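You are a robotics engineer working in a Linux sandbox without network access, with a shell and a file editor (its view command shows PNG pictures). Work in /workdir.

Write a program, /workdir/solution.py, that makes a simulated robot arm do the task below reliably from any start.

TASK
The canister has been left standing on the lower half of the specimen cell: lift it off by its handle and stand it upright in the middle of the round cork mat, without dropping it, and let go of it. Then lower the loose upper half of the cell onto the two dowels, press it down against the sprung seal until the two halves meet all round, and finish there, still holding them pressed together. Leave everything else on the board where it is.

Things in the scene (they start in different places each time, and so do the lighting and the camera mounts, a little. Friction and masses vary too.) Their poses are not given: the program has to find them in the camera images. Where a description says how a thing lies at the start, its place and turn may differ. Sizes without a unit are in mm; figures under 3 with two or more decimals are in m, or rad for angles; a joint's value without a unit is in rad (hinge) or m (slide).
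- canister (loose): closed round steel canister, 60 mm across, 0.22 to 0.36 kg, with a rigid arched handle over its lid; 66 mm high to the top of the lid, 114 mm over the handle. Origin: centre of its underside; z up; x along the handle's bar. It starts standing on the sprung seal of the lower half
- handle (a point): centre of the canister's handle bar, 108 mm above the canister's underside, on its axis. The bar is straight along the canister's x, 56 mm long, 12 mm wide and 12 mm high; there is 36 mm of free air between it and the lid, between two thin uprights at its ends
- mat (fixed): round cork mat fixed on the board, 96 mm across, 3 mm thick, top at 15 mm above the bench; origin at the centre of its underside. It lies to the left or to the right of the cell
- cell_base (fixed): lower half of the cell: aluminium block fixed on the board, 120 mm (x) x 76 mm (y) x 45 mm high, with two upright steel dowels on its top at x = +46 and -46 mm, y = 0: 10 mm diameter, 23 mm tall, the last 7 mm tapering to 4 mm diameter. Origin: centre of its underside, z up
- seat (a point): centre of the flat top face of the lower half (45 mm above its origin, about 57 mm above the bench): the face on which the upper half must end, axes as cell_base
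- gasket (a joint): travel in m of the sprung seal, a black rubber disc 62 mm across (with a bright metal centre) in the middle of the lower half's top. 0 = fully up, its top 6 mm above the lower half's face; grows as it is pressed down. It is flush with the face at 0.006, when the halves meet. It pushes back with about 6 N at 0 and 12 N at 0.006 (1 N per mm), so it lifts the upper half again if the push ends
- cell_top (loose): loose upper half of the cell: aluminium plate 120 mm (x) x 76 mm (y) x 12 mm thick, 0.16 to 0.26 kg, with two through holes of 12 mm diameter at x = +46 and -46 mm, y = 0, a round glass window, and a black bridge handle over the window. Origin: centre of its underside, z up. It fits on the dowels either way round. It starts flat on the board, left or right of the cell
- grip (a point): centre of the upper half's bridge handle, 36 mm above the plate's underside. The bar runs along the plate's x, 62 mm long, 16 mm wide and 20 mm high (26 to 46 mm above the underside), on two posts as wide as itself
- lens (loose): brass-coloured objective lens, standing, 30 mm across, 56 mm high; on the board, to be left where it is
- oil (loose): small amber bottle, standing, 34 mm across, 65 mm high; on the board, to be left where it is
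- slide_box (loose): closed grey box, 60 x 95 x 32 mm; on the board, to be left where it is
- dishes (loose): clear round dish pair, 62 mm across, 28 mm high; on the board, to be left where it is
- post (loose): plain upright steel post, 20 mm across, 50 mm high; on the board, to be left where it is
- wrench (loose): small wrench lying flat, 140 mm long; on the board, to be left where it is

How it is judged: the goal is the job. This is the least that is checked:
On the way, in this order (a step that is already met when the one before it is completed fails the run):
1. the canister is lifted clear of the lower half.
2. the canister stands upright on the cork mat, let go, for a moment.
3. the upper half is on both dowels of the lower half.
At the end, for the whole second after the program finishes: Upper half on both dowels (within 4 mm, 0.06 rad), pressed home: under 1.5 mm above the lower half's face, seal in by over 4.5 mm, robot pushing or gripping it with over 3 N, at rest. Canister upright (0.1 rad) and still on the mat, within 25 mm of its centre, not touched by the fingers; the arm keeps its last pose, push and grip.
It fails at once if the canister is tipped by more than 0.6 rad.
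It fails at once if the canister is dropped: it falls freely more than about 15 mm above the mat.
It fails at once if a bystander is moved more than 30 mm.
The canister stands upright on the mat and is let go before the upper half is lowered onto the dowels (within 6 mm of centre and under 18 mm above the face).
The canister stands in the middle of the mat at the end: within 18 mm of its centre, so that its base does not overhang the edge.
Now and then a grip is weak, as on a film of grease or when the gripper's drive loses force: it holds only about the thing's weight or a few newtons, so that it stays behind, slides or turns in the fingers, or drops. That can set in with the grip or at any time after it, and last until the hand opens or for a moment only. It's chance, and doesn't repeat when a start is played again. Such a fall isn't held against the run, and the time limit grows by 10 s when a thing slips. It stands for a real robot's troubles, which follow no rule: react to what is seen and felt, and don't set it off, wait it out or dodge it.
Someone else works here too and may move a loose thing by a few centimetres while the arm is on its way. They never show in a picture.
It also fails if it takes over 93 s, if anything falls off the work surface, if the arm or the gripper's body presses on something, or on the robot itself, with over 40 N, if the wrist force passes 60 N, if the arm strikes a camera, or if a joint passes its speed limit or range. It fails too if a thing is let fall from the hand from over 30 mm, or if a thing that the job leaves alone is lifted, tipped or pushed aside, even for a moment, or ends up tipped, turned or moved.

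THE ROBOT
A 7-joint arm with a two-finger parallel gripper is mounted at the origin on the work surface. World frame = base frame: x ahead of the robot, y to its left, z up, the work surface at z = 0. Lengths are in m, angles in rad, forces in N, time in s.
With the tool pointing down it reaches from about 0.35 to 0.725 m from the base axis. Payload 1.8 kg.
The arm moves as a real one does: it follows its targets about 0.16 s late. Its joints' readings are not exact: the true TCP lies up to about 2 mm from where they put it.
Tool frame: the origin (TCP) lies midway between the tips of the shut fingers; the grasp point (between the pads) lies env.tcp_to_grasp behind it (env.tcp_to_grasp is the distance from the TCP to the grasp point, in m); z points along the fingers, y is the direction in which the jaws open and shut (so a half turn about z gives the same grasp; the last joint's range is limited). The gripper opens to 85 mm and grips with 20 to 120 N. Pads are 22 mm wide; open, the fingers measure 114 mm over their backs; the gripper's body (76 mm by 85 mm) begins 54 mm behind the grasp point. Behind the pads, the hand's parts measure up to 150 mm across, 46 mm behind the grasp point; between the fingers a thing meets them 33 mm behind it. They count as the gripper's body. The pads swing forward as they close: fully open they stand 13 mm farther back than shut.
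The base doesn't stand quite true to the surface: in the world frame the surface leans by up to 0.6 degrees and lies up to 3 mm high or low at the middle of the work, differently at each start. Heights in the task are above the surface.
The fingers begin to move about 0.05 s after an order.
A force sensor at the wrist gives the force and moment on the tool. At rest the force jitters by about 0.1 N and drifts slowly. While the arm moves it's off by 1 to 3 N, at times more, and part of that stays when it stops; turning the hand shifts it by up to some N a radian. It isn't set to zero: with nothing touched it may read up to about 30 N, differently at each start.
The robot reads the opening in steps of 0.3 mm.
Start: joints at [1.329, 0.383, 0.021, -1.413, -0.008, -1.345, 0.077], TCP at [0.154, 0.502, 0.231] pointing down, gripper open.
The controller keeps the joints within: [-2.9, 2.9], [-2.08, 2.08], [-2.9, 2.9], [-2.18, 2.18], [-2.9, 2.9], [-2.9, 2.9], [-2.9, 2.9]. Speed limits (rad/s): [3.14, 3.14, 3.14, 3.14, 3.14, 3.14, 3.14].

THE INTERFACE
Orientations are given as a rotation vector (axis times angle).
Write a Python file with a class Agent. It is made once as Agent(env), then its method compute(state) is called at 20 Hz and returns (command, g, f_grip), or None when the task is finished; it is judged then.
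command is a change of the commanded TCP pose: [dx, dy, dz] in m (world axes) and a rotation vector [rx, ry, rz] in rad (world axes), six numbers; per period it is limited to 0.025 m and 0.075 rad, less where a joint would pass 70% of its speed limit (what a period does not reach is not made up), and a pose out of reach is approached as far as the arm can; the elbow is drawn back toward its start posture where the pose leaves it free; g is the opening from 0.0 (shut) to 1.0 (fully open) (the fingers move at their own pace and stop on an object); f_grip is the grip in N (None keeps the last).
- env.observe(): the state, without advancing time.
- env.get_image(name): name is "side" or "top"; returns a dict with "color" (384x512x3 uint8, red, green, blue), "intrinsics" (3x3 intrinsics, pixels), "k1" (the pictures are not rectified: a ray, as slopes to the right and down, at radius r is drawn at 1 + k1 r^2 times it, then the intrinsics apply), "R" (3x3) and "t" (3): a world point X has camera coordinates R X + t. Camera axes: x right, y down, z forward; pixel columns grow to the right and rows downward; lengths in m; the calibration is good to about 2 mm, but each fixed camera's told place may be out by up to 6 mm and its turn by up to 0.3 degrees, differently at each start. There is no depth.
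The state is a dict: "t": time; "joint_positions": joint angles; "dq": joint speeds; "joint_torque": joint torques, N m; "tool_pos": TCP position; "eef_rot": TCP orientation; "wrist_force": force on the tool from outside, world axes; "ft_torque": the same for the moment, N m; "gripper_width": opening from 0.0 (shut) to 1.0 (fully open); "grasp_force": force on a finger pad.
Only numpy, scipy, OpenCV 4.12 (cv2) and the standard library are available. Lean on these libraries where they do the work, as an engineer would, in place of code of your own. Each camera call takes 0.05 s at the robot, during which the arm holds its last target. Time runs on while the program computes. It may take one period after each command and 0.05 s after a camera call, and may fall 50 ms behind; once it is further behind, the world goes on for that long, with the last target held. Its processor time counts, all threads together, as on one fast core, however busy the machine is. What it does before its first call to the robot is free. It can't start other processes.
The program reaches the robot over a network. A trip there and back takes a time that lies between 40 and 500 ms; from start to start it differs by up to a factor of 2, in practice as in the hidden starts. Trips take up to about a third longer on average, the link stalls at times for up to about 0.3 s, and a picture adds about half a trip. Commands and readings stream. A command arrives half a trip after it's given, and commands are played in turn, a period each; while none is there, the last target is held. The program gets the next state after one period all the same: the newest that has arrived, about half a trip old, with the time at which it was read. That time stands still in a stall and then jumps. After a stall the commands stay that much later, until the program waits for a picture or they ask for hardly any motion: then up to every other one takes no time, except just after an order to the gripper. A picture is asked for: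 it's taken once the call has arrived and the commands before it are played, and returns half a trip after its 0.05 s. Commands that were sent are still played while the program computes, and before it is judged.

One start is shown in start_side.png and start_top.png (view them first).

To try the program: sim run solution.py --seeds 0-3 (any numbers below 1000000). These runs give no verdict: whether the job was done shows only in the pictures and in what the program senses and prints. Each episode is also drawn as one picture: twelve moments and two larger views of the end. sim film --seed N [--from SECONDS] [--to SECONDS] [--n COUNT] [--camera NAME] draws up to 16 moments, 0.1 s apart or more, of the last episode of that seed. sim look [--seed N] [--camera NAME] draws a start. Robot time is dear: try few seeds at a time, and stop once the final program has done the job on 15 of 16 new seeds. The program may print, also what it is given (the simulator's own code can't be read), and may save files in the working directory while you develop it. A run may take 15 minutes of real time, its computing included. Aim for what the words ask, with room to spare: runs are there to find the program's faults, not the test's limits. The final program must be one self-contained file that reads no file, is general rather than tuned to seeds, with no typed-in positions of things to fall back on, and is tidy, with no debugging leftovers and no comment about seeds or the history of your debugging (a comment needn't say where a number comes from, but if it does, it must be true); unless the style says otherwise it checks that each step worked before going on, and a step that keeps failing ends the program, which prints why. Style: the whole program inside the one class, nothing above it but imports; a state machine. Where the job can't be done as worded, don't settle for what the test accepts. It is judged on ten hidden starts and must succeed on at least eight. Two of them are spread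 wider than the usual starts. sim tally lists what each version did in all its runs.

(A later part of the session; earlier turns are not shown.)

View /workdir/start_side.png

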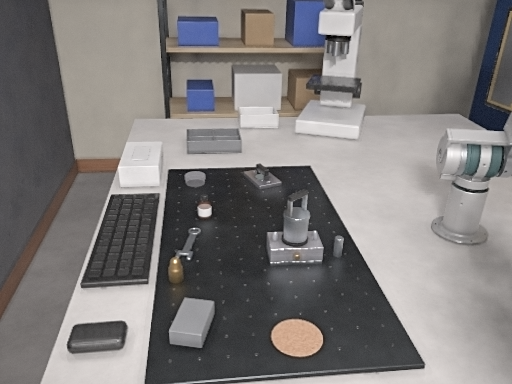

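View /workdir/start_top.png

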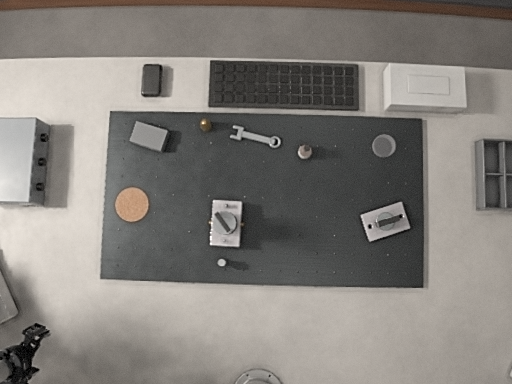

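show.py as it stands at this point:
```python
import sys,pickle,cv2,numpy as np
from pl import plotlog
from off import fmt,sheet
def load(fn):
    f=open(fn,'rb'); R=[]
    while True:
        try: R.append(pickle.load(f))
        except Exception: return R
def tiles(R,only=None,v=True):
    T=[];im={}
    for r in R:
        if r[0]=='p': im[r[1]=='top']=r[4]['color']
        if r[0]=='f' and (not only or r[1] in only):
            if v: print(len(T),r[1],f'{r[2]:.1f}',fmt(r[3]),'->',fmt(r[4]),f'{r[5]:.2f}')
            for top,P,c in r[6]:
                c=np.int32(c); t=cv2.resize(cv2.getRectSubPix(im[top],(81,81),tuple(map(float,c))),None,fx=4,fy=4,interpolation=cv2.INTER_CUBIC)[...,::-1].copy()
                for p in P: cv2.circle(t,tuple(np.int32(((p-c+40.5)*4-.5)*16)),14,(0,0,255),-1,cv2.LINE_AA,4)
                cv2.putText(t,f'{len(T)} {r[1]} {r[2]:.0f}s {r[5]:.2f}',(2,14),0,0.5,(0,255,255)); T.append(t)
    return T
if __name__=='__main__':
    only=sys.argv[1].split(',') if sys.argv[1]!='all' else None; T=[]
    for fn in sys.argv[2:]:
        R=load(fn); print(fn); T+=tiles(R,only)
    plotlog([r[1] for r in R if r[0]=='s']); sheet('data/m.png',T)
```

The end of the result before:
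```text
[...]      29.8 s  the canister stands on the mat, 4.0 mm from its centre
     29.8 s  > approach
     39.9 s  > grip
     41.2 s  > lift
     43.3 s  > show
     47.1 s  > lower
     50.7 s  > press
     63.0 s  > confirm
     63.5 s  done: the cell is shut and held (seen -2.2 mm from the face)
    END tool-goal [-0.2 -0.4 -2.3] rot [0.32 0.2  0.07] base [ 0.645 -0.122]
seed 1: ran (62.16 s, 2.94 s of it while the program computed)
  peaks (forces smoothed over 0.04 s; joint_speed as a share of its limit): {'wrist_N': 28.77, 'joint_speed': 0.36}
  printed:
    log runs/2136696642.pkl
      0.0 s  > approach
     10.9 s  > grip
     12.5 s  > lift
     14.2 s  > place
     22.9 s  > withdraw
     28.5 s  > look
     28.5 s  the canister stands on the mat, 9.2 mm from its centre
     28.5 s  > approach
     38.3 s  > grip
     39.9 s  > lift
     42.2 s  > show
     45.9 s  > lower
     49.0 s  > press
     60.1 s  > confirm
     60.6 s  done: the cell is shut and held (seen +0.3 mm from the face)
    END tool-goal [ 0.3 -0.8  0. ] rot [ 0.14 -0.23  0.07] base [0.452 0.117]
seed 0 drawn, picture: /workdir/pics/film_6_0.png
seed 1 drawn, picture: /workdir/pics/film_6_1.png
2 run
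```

```bash
cd /workdir; python3 show.py lift,place,show,confirm,approach runs/2136688613.pkl runs/2136696642.pkl; python3 show.py confirm runs/2136688613.pkl >/dev/null; cp data/pl.png data/pl0.png; python3 show.py lift,place,show,confirm,approach runs/2136688613.pkl runs/2136696642.pkl >/dev/null
```

View /workdir/data/m.png

View /workdir/data/pl0.png

View /workdir/pics/film_6_0.png

```text
runs/2136688613.pkl
0 approach 8.3 [ 645.7 -121.6   63. ] [ 0.   0.  -1.3] -> [ 645.9 -121.6   63. ] [ 0.   0.  -3.9] 0.77
1 approach 8.3 [ 645.7 -121.6   63. ] [ 0.   0.  -1.3] -> [ 646.  -121.6   63. ] [ 0.  0. -2.] 0.76
2 lift 15.8 [ 645.6 -121.6   99.9] [ 0.   0.  -1.3] -> [ 646.7 -121.8   98.1] [ 0.  -0.  -1.3] 0.83
3 place 20.4 [439.5 295.8 100.2] [-0.  -0.  -1.3] -> [440.9 295.5  95.7] [-0.  -0.5 -1.3] 0.66
4 place 24.8 [441.3 296.3  15. ] [ 0.  -0.3 -1.2] -> [442.5 297.5  15. ] [ 0.  -0.3  1.5] 0.70
5 approach 35.6 [ 495.5 -264.5   12. ] [ 0.   0.  41.3] -> [ 493.6 -265.3   12. ] [ 0.   0.  41.6] 0.52
6 approach 35.6 [ 495.5 -264.5   12. ] [ 0.   0.  41.3] -> [ 493.6 -265.3   12. ] [ 0.   0.  41.7] 0.52
7 lift 43.3 [ 494.9 -264.    99.8] [ 0.  -0.  41.2] -> [ 496.7 -264.    98.8] [ 0.   0.1 41.2] 0.80
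8 show 47.1 [ 589.8 -247.6  119.9] [-21.3  -9.7 -23.4] -> [ 590.  -245.9  119.9] [-21.3  -9.7 -23.4] 1.00
9 show 47.1 [ 590.  -245.9  119.9] [-21.3  -9.7 -23.4] -> [ 590.8 -246.6  116.8] [-21.3 -10.3 -23.1] 0.89
11 confirm 63.0 [ 645.  -121.8   57. ] [  0.    0.  -25.2] -> [ 645.  -121.8   54.8] [  0.   -0.2 -25.2] 0.54
runs/2136696642.pkl
0 approach 6.6 [452.9 116.3  63. ] [ 0.   0.  16.5] -> [451.4 113.7  63. ] [ 0.   0.  12.6] 0.65
1 approach 6.6 [452.9 116.3  63. ] [ 0.   0.  16.5] -> [451.6 113.5  63. ] [ 0.   0.  15.8] 0.66
2 lift 14.2 [454.  110.5 100. ] [-0.   0.1 16.4] -> [450.  110.8  97.7] [-0.  -0.1 16.4] 0.70
3 place 18.7 [ 568.7 -309.5   99.7] [ 0.  -0.  16.5] -> [ 566.4 -309.4   96.9] [ 0.  -0.4 16.5] 0.76
4 place 22.9 [ 568.8 -311.5   15. ] [-0.3 -0.1 16.5] -> [ 564.5 -303.6   15. ] [-0.3 -0.  20.7] 0.76
5 approach 34.1 [600.7 331.5  12. ] [ 0.   0.  -3.6] -> [600.9 331.5  12. ] [ 0.   0.  -3.9] 0.75
6 approach 34.1 [600.7 331.5  12. ] [ 0.   0.  -3.6] -> [600.9 331.6  12. ] [ 0.   0.  -3.9] 0.75
7 lift 42.2 [602.  329.2  99.8] [-0.   0.  -3.5] -> [600.6 329.6  93.6] [-0.   0.4 -3.5] 0.92
8 show 45.9 [401.4 236.  102.1] [-2.5  1.1 23. ] -> [401.6 245.1 102.1] [-2.5  1.1 23. ] 1.00
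9 show 45.9 [401.6 245.1 102.1] [-2.5  1.1 23. ] -> [401.5 245.1 101.3] [-2.5  1.8 22.8] 0.90
11 confirm 60.1 [452.3 117.4  57. ] [ 0.  0. 23.] -> [453.  117.7  57.3] [-0.   1.1 23. ] 0.66
```

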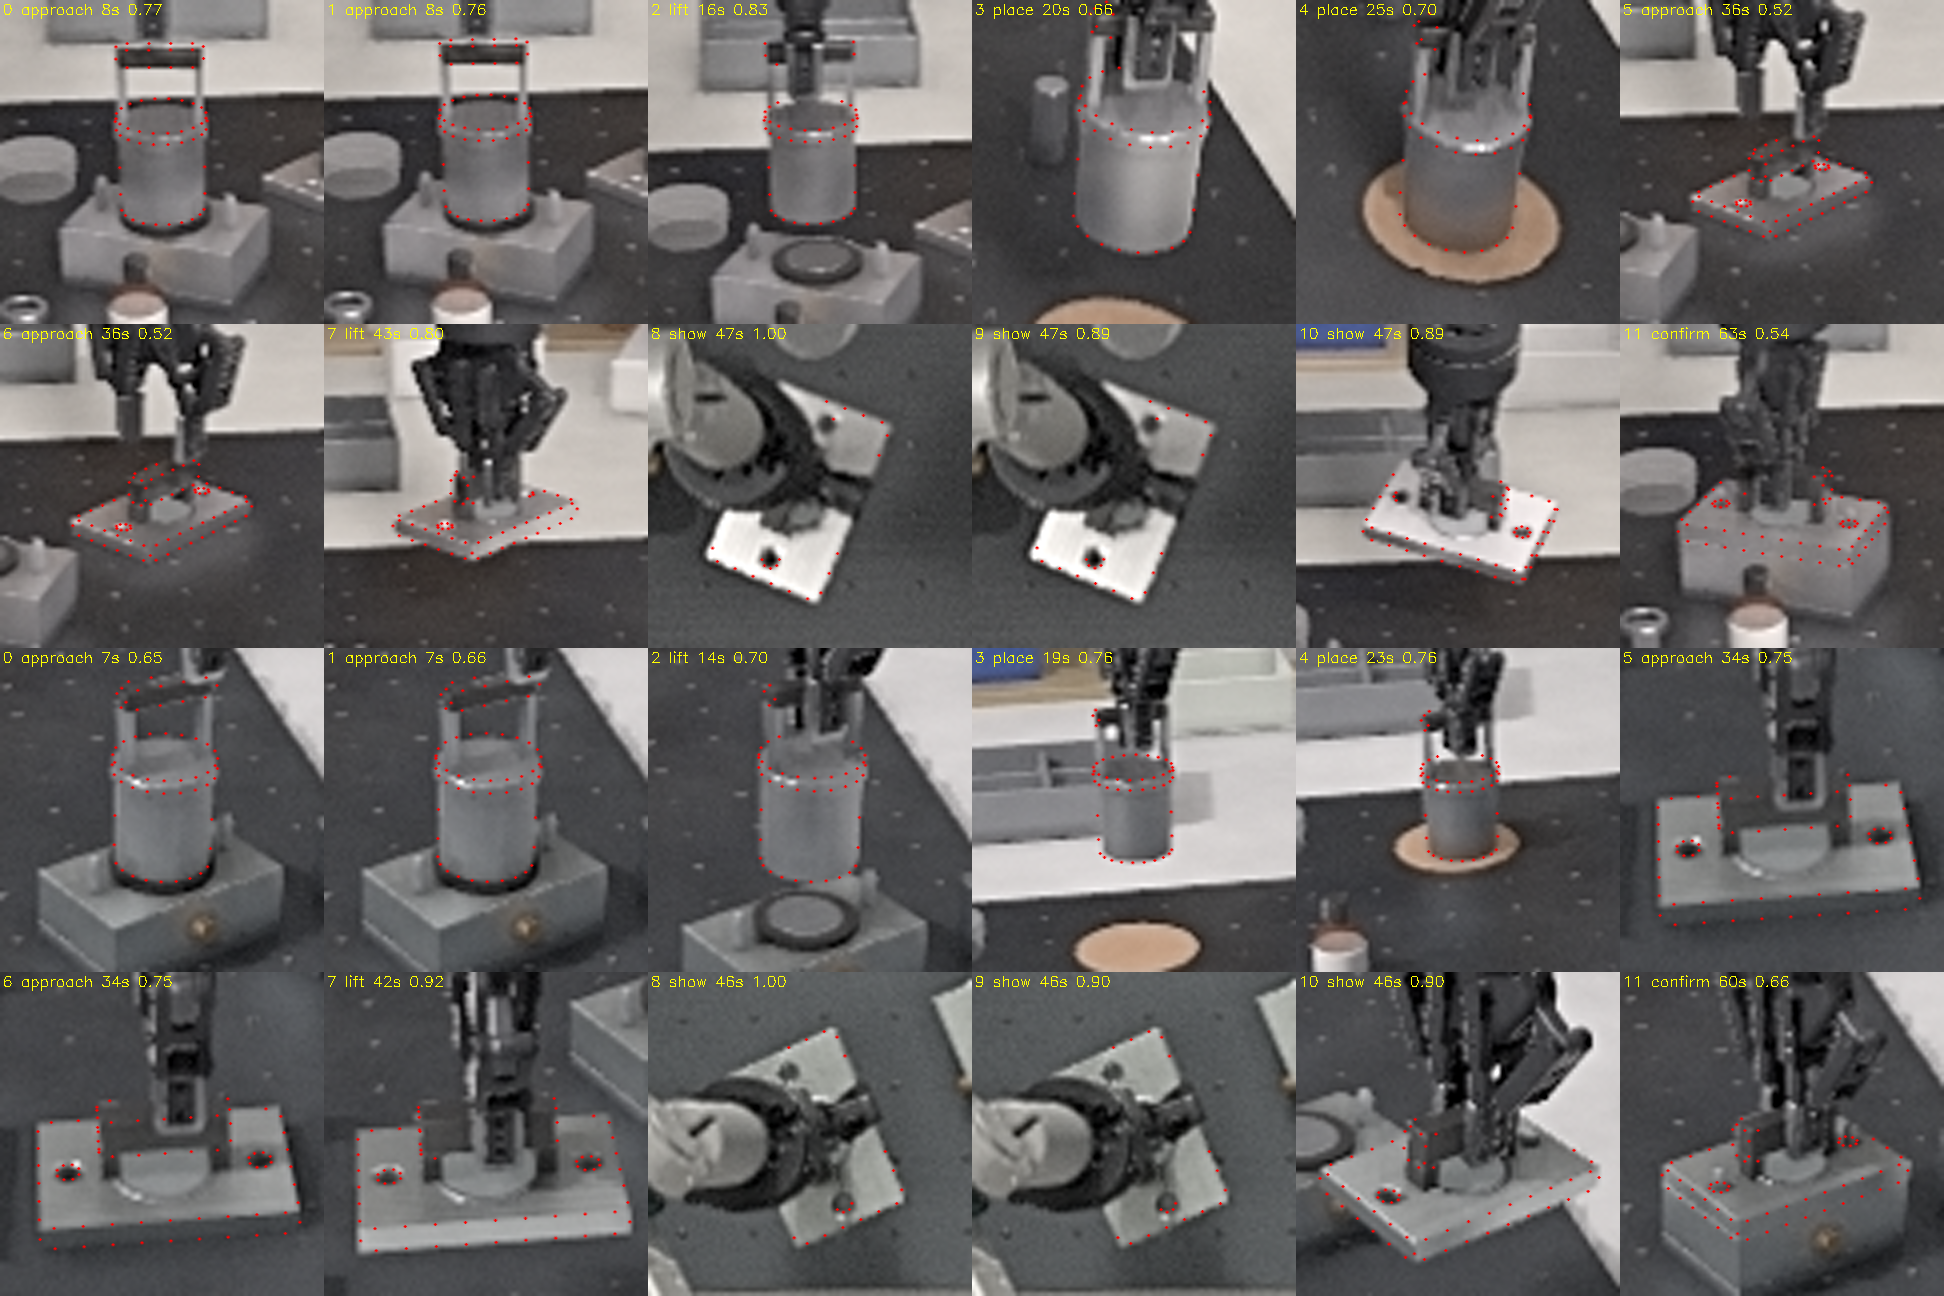

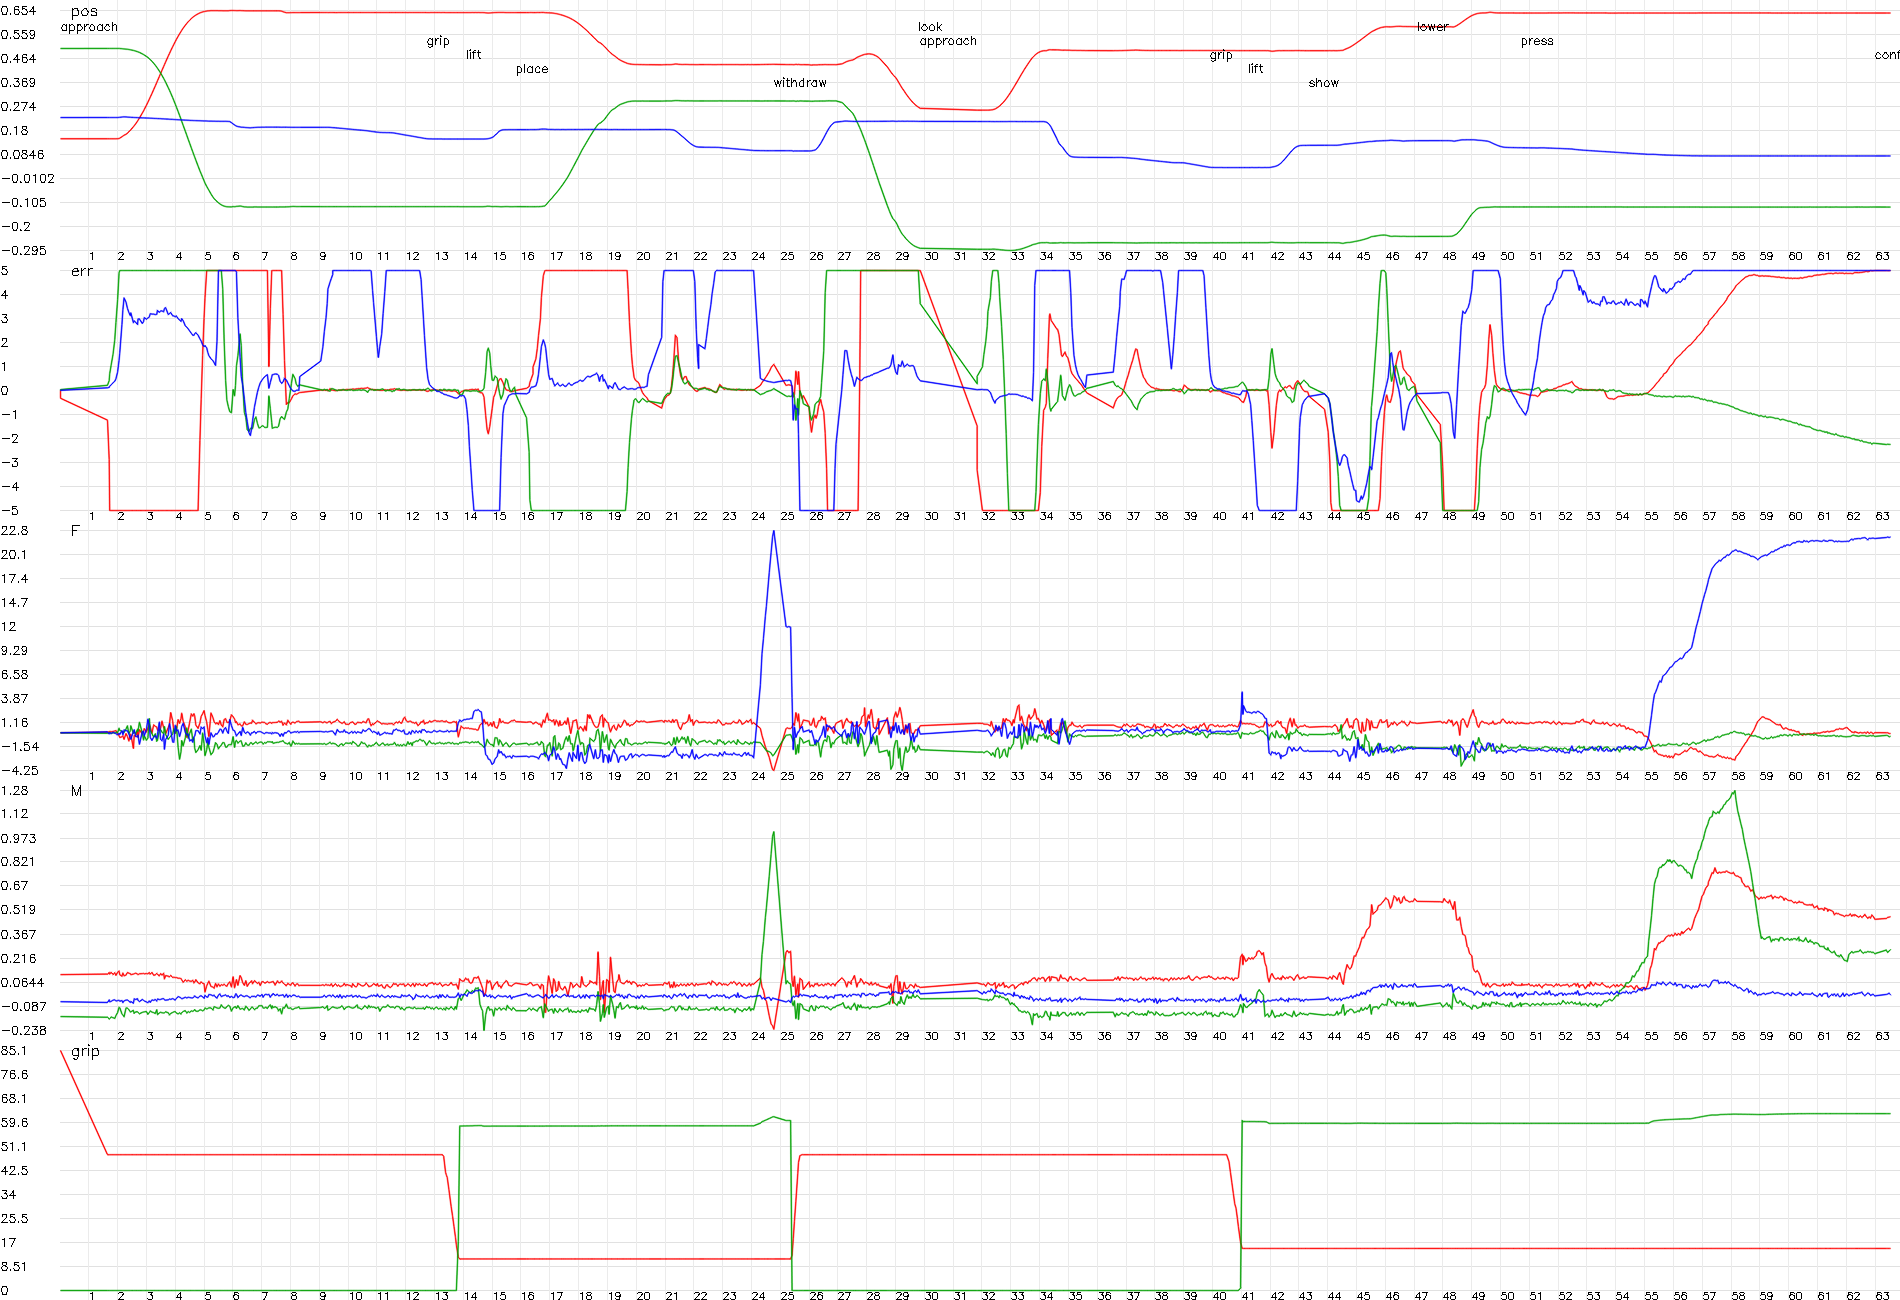

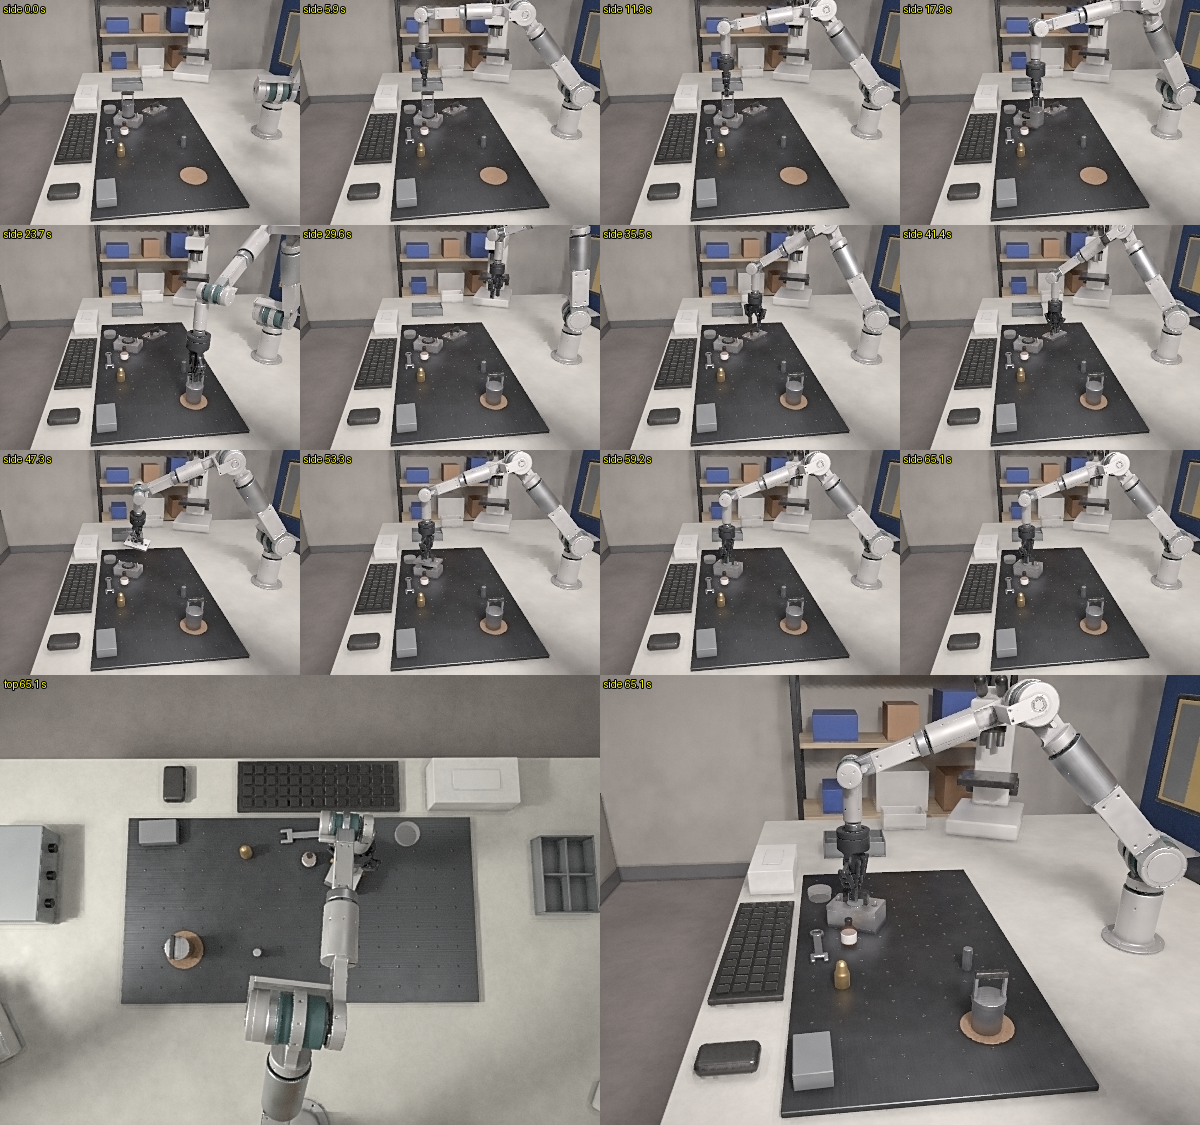

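```bash
cd /workdir; cat > pr.py <<'E'
import sys
from show import *
from scipy.spatial.transform import Rotation as Ro
np.set_printoptions(precision=2,suppress=True)
for fn in sys.argv[1:]:
    L=[r[1] for r in load(fn) if r[0]=='s' and r[1][0] in('press','confirm')]
    W=np.array([np.r_[x[1]['wrist_force'],x[1]['ft_torque']] for x in L]); W-=W[:4].mean(0); print(fn)
    for x,w in list(zip(L,W))[::8]:
        R=Ro.from_rotvec(x[1]['eef_rot']).as_matrix(); m=w[3:]-np.cross(R[:,2]*.211,w[:3])
        print(f"{x[1]['t']:.1f}",x[1]['tool_pos']*1e3,(x[1]['tool_pos']-x[2])*1e3,w[:3],R.T@m,np.degrees(R[:2,2]),round(x[1]['grasp_force']))
E
python3 pr.py runs/2136688613.pkl runs/2136696642.pkl
```

```text
runs/2136688613.pkl
50.7 [ 643.89 -122.79  111.33] [-0.11  0.02 -0.75] [ 0.09  0.01 -0.02] [-0.01 -0.   -0.  ] [-0.06  0.01] 59
51.1 [ 643.79 -122.79  110.69] [-0.2   0.02  0.43] [-0.03 -0.14 -0.15] [ 0.02 -0.01  0.  ] [-0.12  0.02] 59
51.5 [ 643.95 -122.8   110.63] [-0.04  0.    3.25] [ 0.18  0.05 -0.16] [-0.03 -0.03  0.  ] [-0.03  0.  ] 59
51.9 [ 644.09 -122.83  108.75] [ 0.1  -0.02  4.26] [-0.16 -0.05 -0.31] [0.03 0.02 0.  ] [ 0.06 -0.01] 59
52.3 [ 644.27 -122.83  107.06] [ 0.28 -0.02  5.48] [-0.04 -0.33 -0.33] [ 0.06 -0.04 -0.  ] [ 0.15 -0.03] 59
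52.7 [ 644.07 -122.8   102.86] [0.08 0.01 4.17] [ 0.12  0.12 -0.21] [-0.05 -0.01  0.01] [ 0.04 -0.01] 59
53.1 [ 644.01 -122.78   99.56] [0.02 0.03 3.76] [-0.15 -0.02  0.11] [ 0.03  0.01 -0.01] [ 0.01 -0.  ] 59
53.5 [ 644.   -122.81   96.64] [0.01 0.   3.71] [-0.01 -0.14 -0.12] [ 0.04 -0.02 -0.  ] [ 0. -0.] 59
53.9 [ 643.63 -122.78   93.78] [-0.37  0.03  3.73] [-0.07 -0.12  0.04] [ 0.01 -0.03  0.  ] [-0.06 -0.  ] 59
54.3 [ 643.78 -122.93   90.88] [-0.21 -0.12  3.7 ] [-0.41 -0.15  0.42] [ 0.01 -0.04 -0.01] [-0.03 -0.02] 59
54.7 [ 643.81 -122.96   87.94] [-0.17 -0.15  3.61] [-1.1  -0.    0.26] [ 0.    0.02 -0.02] [-0.03 -0.02] 59
55.1 [ 643.81 -122.97   85.31] [-0.07 -0.16  3.82] [-1.81 -0.08  1.48] [ 0.03 -0.04 -0.04] [-0.02 -0.02] 59
55.5 [ 643.92 -123.04   83.5 ] [ 0.46 -0.23  4.27] [-3.54  0.16  7.72] [ 0.16 -0.21 -0.07] [ 0.03 -0.04] 60
55.9 [ 643.94 -123.07   81.59] [ 1.07 -0.26  4.22] [-3.75  0.31  9.32] [ 0.18 -0.2  -0.07] [ 0.1  -0.05] 61
56.3 [ 643.93 -123.05   80.33] [ 1.63 -0.24  4.65] [-3.28  0.46 10.36] [ 0.13 -0.26 -0.04] [ 0.19 -0.07] 61
56.7 [ 643.93 -123.1    79.3 ] [ 2.08 -0.29  5.15] [-2.92  0.47 12.97] [ 0.17 -0.39 -0.04] [ 0.29 -0.09] 61
57.1 [ 644.02 -123.2    79.  ] [ 2.67 -0.4   5.87] [-3.6   0.66 17.9 ] [ 0.28 -0.54 -0.06] [ 0.37 -0.11] 62
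57.5 [ 644.07 -123.27   78.86] [ 3.33 -0.52  6.23] [-3.55  1.21 21.13] [ 0.2  -0.65 -0.08] [ 0.42 -0.09] 62
57.9 [ 644.08 -123.23   78.81] [ 3.95 -0.62  6.46] [-3.98  1.49 21.92] [ 0.15 -0.61 -0.07] [ 0.42 -0.02] 62
58.3 [ 644.06 -123.25   78.81] [ 4.55 -0.84  6.67] [-3.05  1.63 22.31] [ 0.07 -0.62 -0.03] [0.42 0.05] 62
58.7 [ 644.03 -123.24   78.84] [ 4.8  -0.99  6.92] [-1.05  1.29 21.79] [ 0.04 -0.66 -0.  ] [0.4  0.07] 62
59.1 [ 643.98 -123.23   78.83] [ 4.77 -1.09  7.19] [ 0.66  0.93 21.86] [ 0.07 -0.67 -0.  ] [0.34 0.1 ] 62
59.5 [ 643.95 -123.22   78.81] [ 4.73 -1.16  7.39] [-0.06  1.12 22.48] [ 0.1  -0.51 -0.  ] [0.17 0.15] 63
59.9 [ 643.9  -123.18   78.8 ] [ 4.68 -1.25  7.53] [-0.57  1.36 23.06] [ 0.09 -0.37 -0.  ] [0.02 0.22] 63
60.3 [ 643.87 -123.2    78.81] [ 4.67 -1.42  7.63] [-0.94  1.37 23.46] [ 0.1  -0.29 -0.  ] [-0.09  0.26] 63
60.7 [ 643.86 -123.14   78.78] [ 4.76 -1.52  7.67] [-1.19  1.4  23.51] [ 0.1  -0.21  0.  ] [-0.14  0.29] 63
61.1 [ 643.85 -123.17   78.8 ] [ 4.83 -1.69  7.74] [-1.06  1.27 23.47] [ 0.11 -0.2   0.01] [-0.15  0.29] 63
61.5 [ 643.84 -123.17   78.79] [ 4.86 -1.82  7.78] [-0.91  1.32 23.54] [ 0.09 -0.18  0.01] [-0.16  0.3 ] 63
61.9 [ 643.83 -123.17   78.79] [ 4.87 -1.94  7.85] [-0.59  1.19 23.46] [ 0.08 -0.19  0.01] [-0.16  0.3 ] 63
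62.3 [ 643.85 -123.14   78.81] [ 4.91 -2.03  7.91] [-0.97  1.31 23.75] [ 0.08 -0.16  0.  ] [-0.18  0.31] 63
62.7 [ 643.82 -123.16   78.79] [ 4.95 -2.17  7.91] [-1.    1.25 23.65] [ 0.07 -0.15 -0.01] [-0.21  0.32] 63
63.5 [ 643.83 -123.17   78.79] [ 4.99 -2.25  7.92] [-1.18  1.19 23.92] [ 0.1  -0.13 -0.01] [-0.2   0.32] 63
runs/2136696642.pkl
49.0 [452.17 108.32 109.96] [-0.02  0.02  0.13] [-0.09 -0.    0.  ] [-0.02  0.02 -0.  ] [0.01 0.  ] 61
49.4 [452.12 108.39 109.86] [-0.07  0.09  1.83] [ 0.14 -0.09 -0.  ] [ 0.04 -0.02  0.  ] [-0.01  0.02] 61
49.8 [452.14 108.44 108.09] [-0.05  0.14  2.95] [ 0.17 -0.09  0.02] [ 0.03 -0.01  0.01] [0.   0.02] 61
50.2 [452.15 108.4  105.24] [-0.04  0.1   2.99] [ 0.12 -0.06 -0.03] [ 0.02 -0.01 -0.  ] [0.   0.01] 61
50.6 [452.2  108.33 102.77] [0.01 0.03 3.39] [0.08 0.03 0.07] [ 0.   -0.02  0.  ] [ 0.01 -0.  ] 61
51.0 [452.22 108.27  99.54] [ 0.02 -0.03  3.03] [-0.13  0.06  0.05] [-0.03  0.02 -0.01] [ 0.01 -0.01] 61
51.4 [452.25 108.2   96.75] [ 0.06 -0.11  3.13] [ 0.02  0.08 -0.03] [-0.01 -0.01  0.01] [ 0.02 -0.03] 61
51.8 [452.75 108.23  93.88] [ 0.56 -0.08  3.14] [ 0.28 -0.17  0.22] [ 0.01 -0.02 -0.01] [ 0.1  -0.01] 61
52.2 [452.89 108.35  91.23] [0.7  0.05 3.37] [ 0.35 -0.28 -0.07] [ 0.01 -0.   -0.01] [0.13 0.02] 61
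52.6 [452.6  107.66  88.29] [ 0.41 -0.65  3.31] [ 0.43 -0.31  0.04] [ 0.04  0.04 -0.01] [0.04 0.03] 61
53.0 [452.56 107.6   85.5 ] [ 0.36 -0.71  3.38] [0.76 0.09 0.14] [-0.05  0.01 -0.01] [ 0.04 -0.  ] 61
53.4 [452.5  107.61  83.51] [ 0.3  -0.69  3.69] [-0.08 -0.89  7.27] [0.15 0.13 0.01] [ 0.03 -0.09] 62
53.8 [452.48 107.6   81.49] [ 0.28 -0.7   3.56] [-0.22 -0.68  9.04] [0.11 0.14 0.02] [ 0.02 -0.12] 62
54.2 [452.48 107.6   79.77] [ 0.29 -0.65  3.52] [-0.7  -0.68 10.79] [0.12 0.12 0.  ] [ 0.03 -0.12] 62
54.6 [452.44 107.5   78.97] [ 0.38 -0.69  4.06] [-2.71 -1.4  16.76] [ 0.27  0.26 -0.01] [ 0.03 -0.13] 63
55.0 [452.49 107.47  78.86] [ 1.02 -0.6   4.44] [-4.71 -0.97 23.52] [ 0.26  0.27 -0.  ] [ 0.07 -0.07] 64
55.4 [452.49 107.46  78.84] [ 1.75 -0.59  4.39] [-4.27 -0.58 26.59] [0.3  0.14 0.01] [ 0.21 -0.09] 65
55.8 [452.51 107.47  78.8 ] [ 2.5  -0.58  3.75] [-3.93 -0.16 29.51] [0.26 0.05 0.01] [ 0.29 -0.04] 65
56.2 [452.55 107.48  78.83] [ 3.   -0.57  3.3 ] [-1.57 -0.05 25.92] [ 0.31 -0.12  0.  ] [ 0.38 -0.  ] 65
56.6 [452.54 107.48  78.86] [ 3.04 -0.56  3.3 ] [-0.22 -0.16 23.17] [ 0.37 -0.15  0.01] [ 0.43 -0.03] 64
57.0 [452.55 107.49  78.86] [ 3.04 -0.55  3.37] [-0.61 -0.05 23.68] [ 0.3  -0.16  0.01] [ 0.42 -0.01] 64
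57.4 [452.52 107.48  78.83] [ 3.03 -0.56  3.32] [-0.46 -0.02 24.49] [ 0.35 -0.17  0.01] [ 0.38 -0.01] 64
57.8 [452.53 107.47  78.86] [ 3.04 -0.57  3.27] [-0.03  0.31 24.56] [ 0.27 -0.16  0.05] [ 0.36 -0.01] 64
58.2 [452.5  107.49  78.85] [ 3.01 -0.55  3.25] [ 0.46  0.31 23.42] [ 0.22 -0.13  0.07] [0.32 0.04] 64
58.6 [452.48 107.5   78.84] [ 2.99 -0.54  3.31] [ 0.59  0.24 23.44] [ 0.2  -0.16  0.08] [0.29 0.07] 64
59.0 [452.48 107.51  78.85] [ 3.   -0.54  3.39] [ 0.55  0.26 22.81] [ 0.16 -0.15  0.09] [0.27 0.1 ] 64
59.4 [452.48 107.52  78.86] [ 2.99 -0.52  3.54] [ 0.49  0.3  22.8 ] [ 0.12 -0.13  0.08] [0.26 0.11] 64
59.8 [452.47 107.52  78.87] [ 2.98 -0.53  3.72] [ 0.5   0.29 22.27] [ 0.11 -0.14  0.09] [0.25 0.13] 64
60.6 [452.48 107.52  78.86] [ 2.99 -0.52  3.82] [ 0.4   0.28 21.79] [ 0.08 -0.11  0.1 ] [0.23 0.14] 64
```

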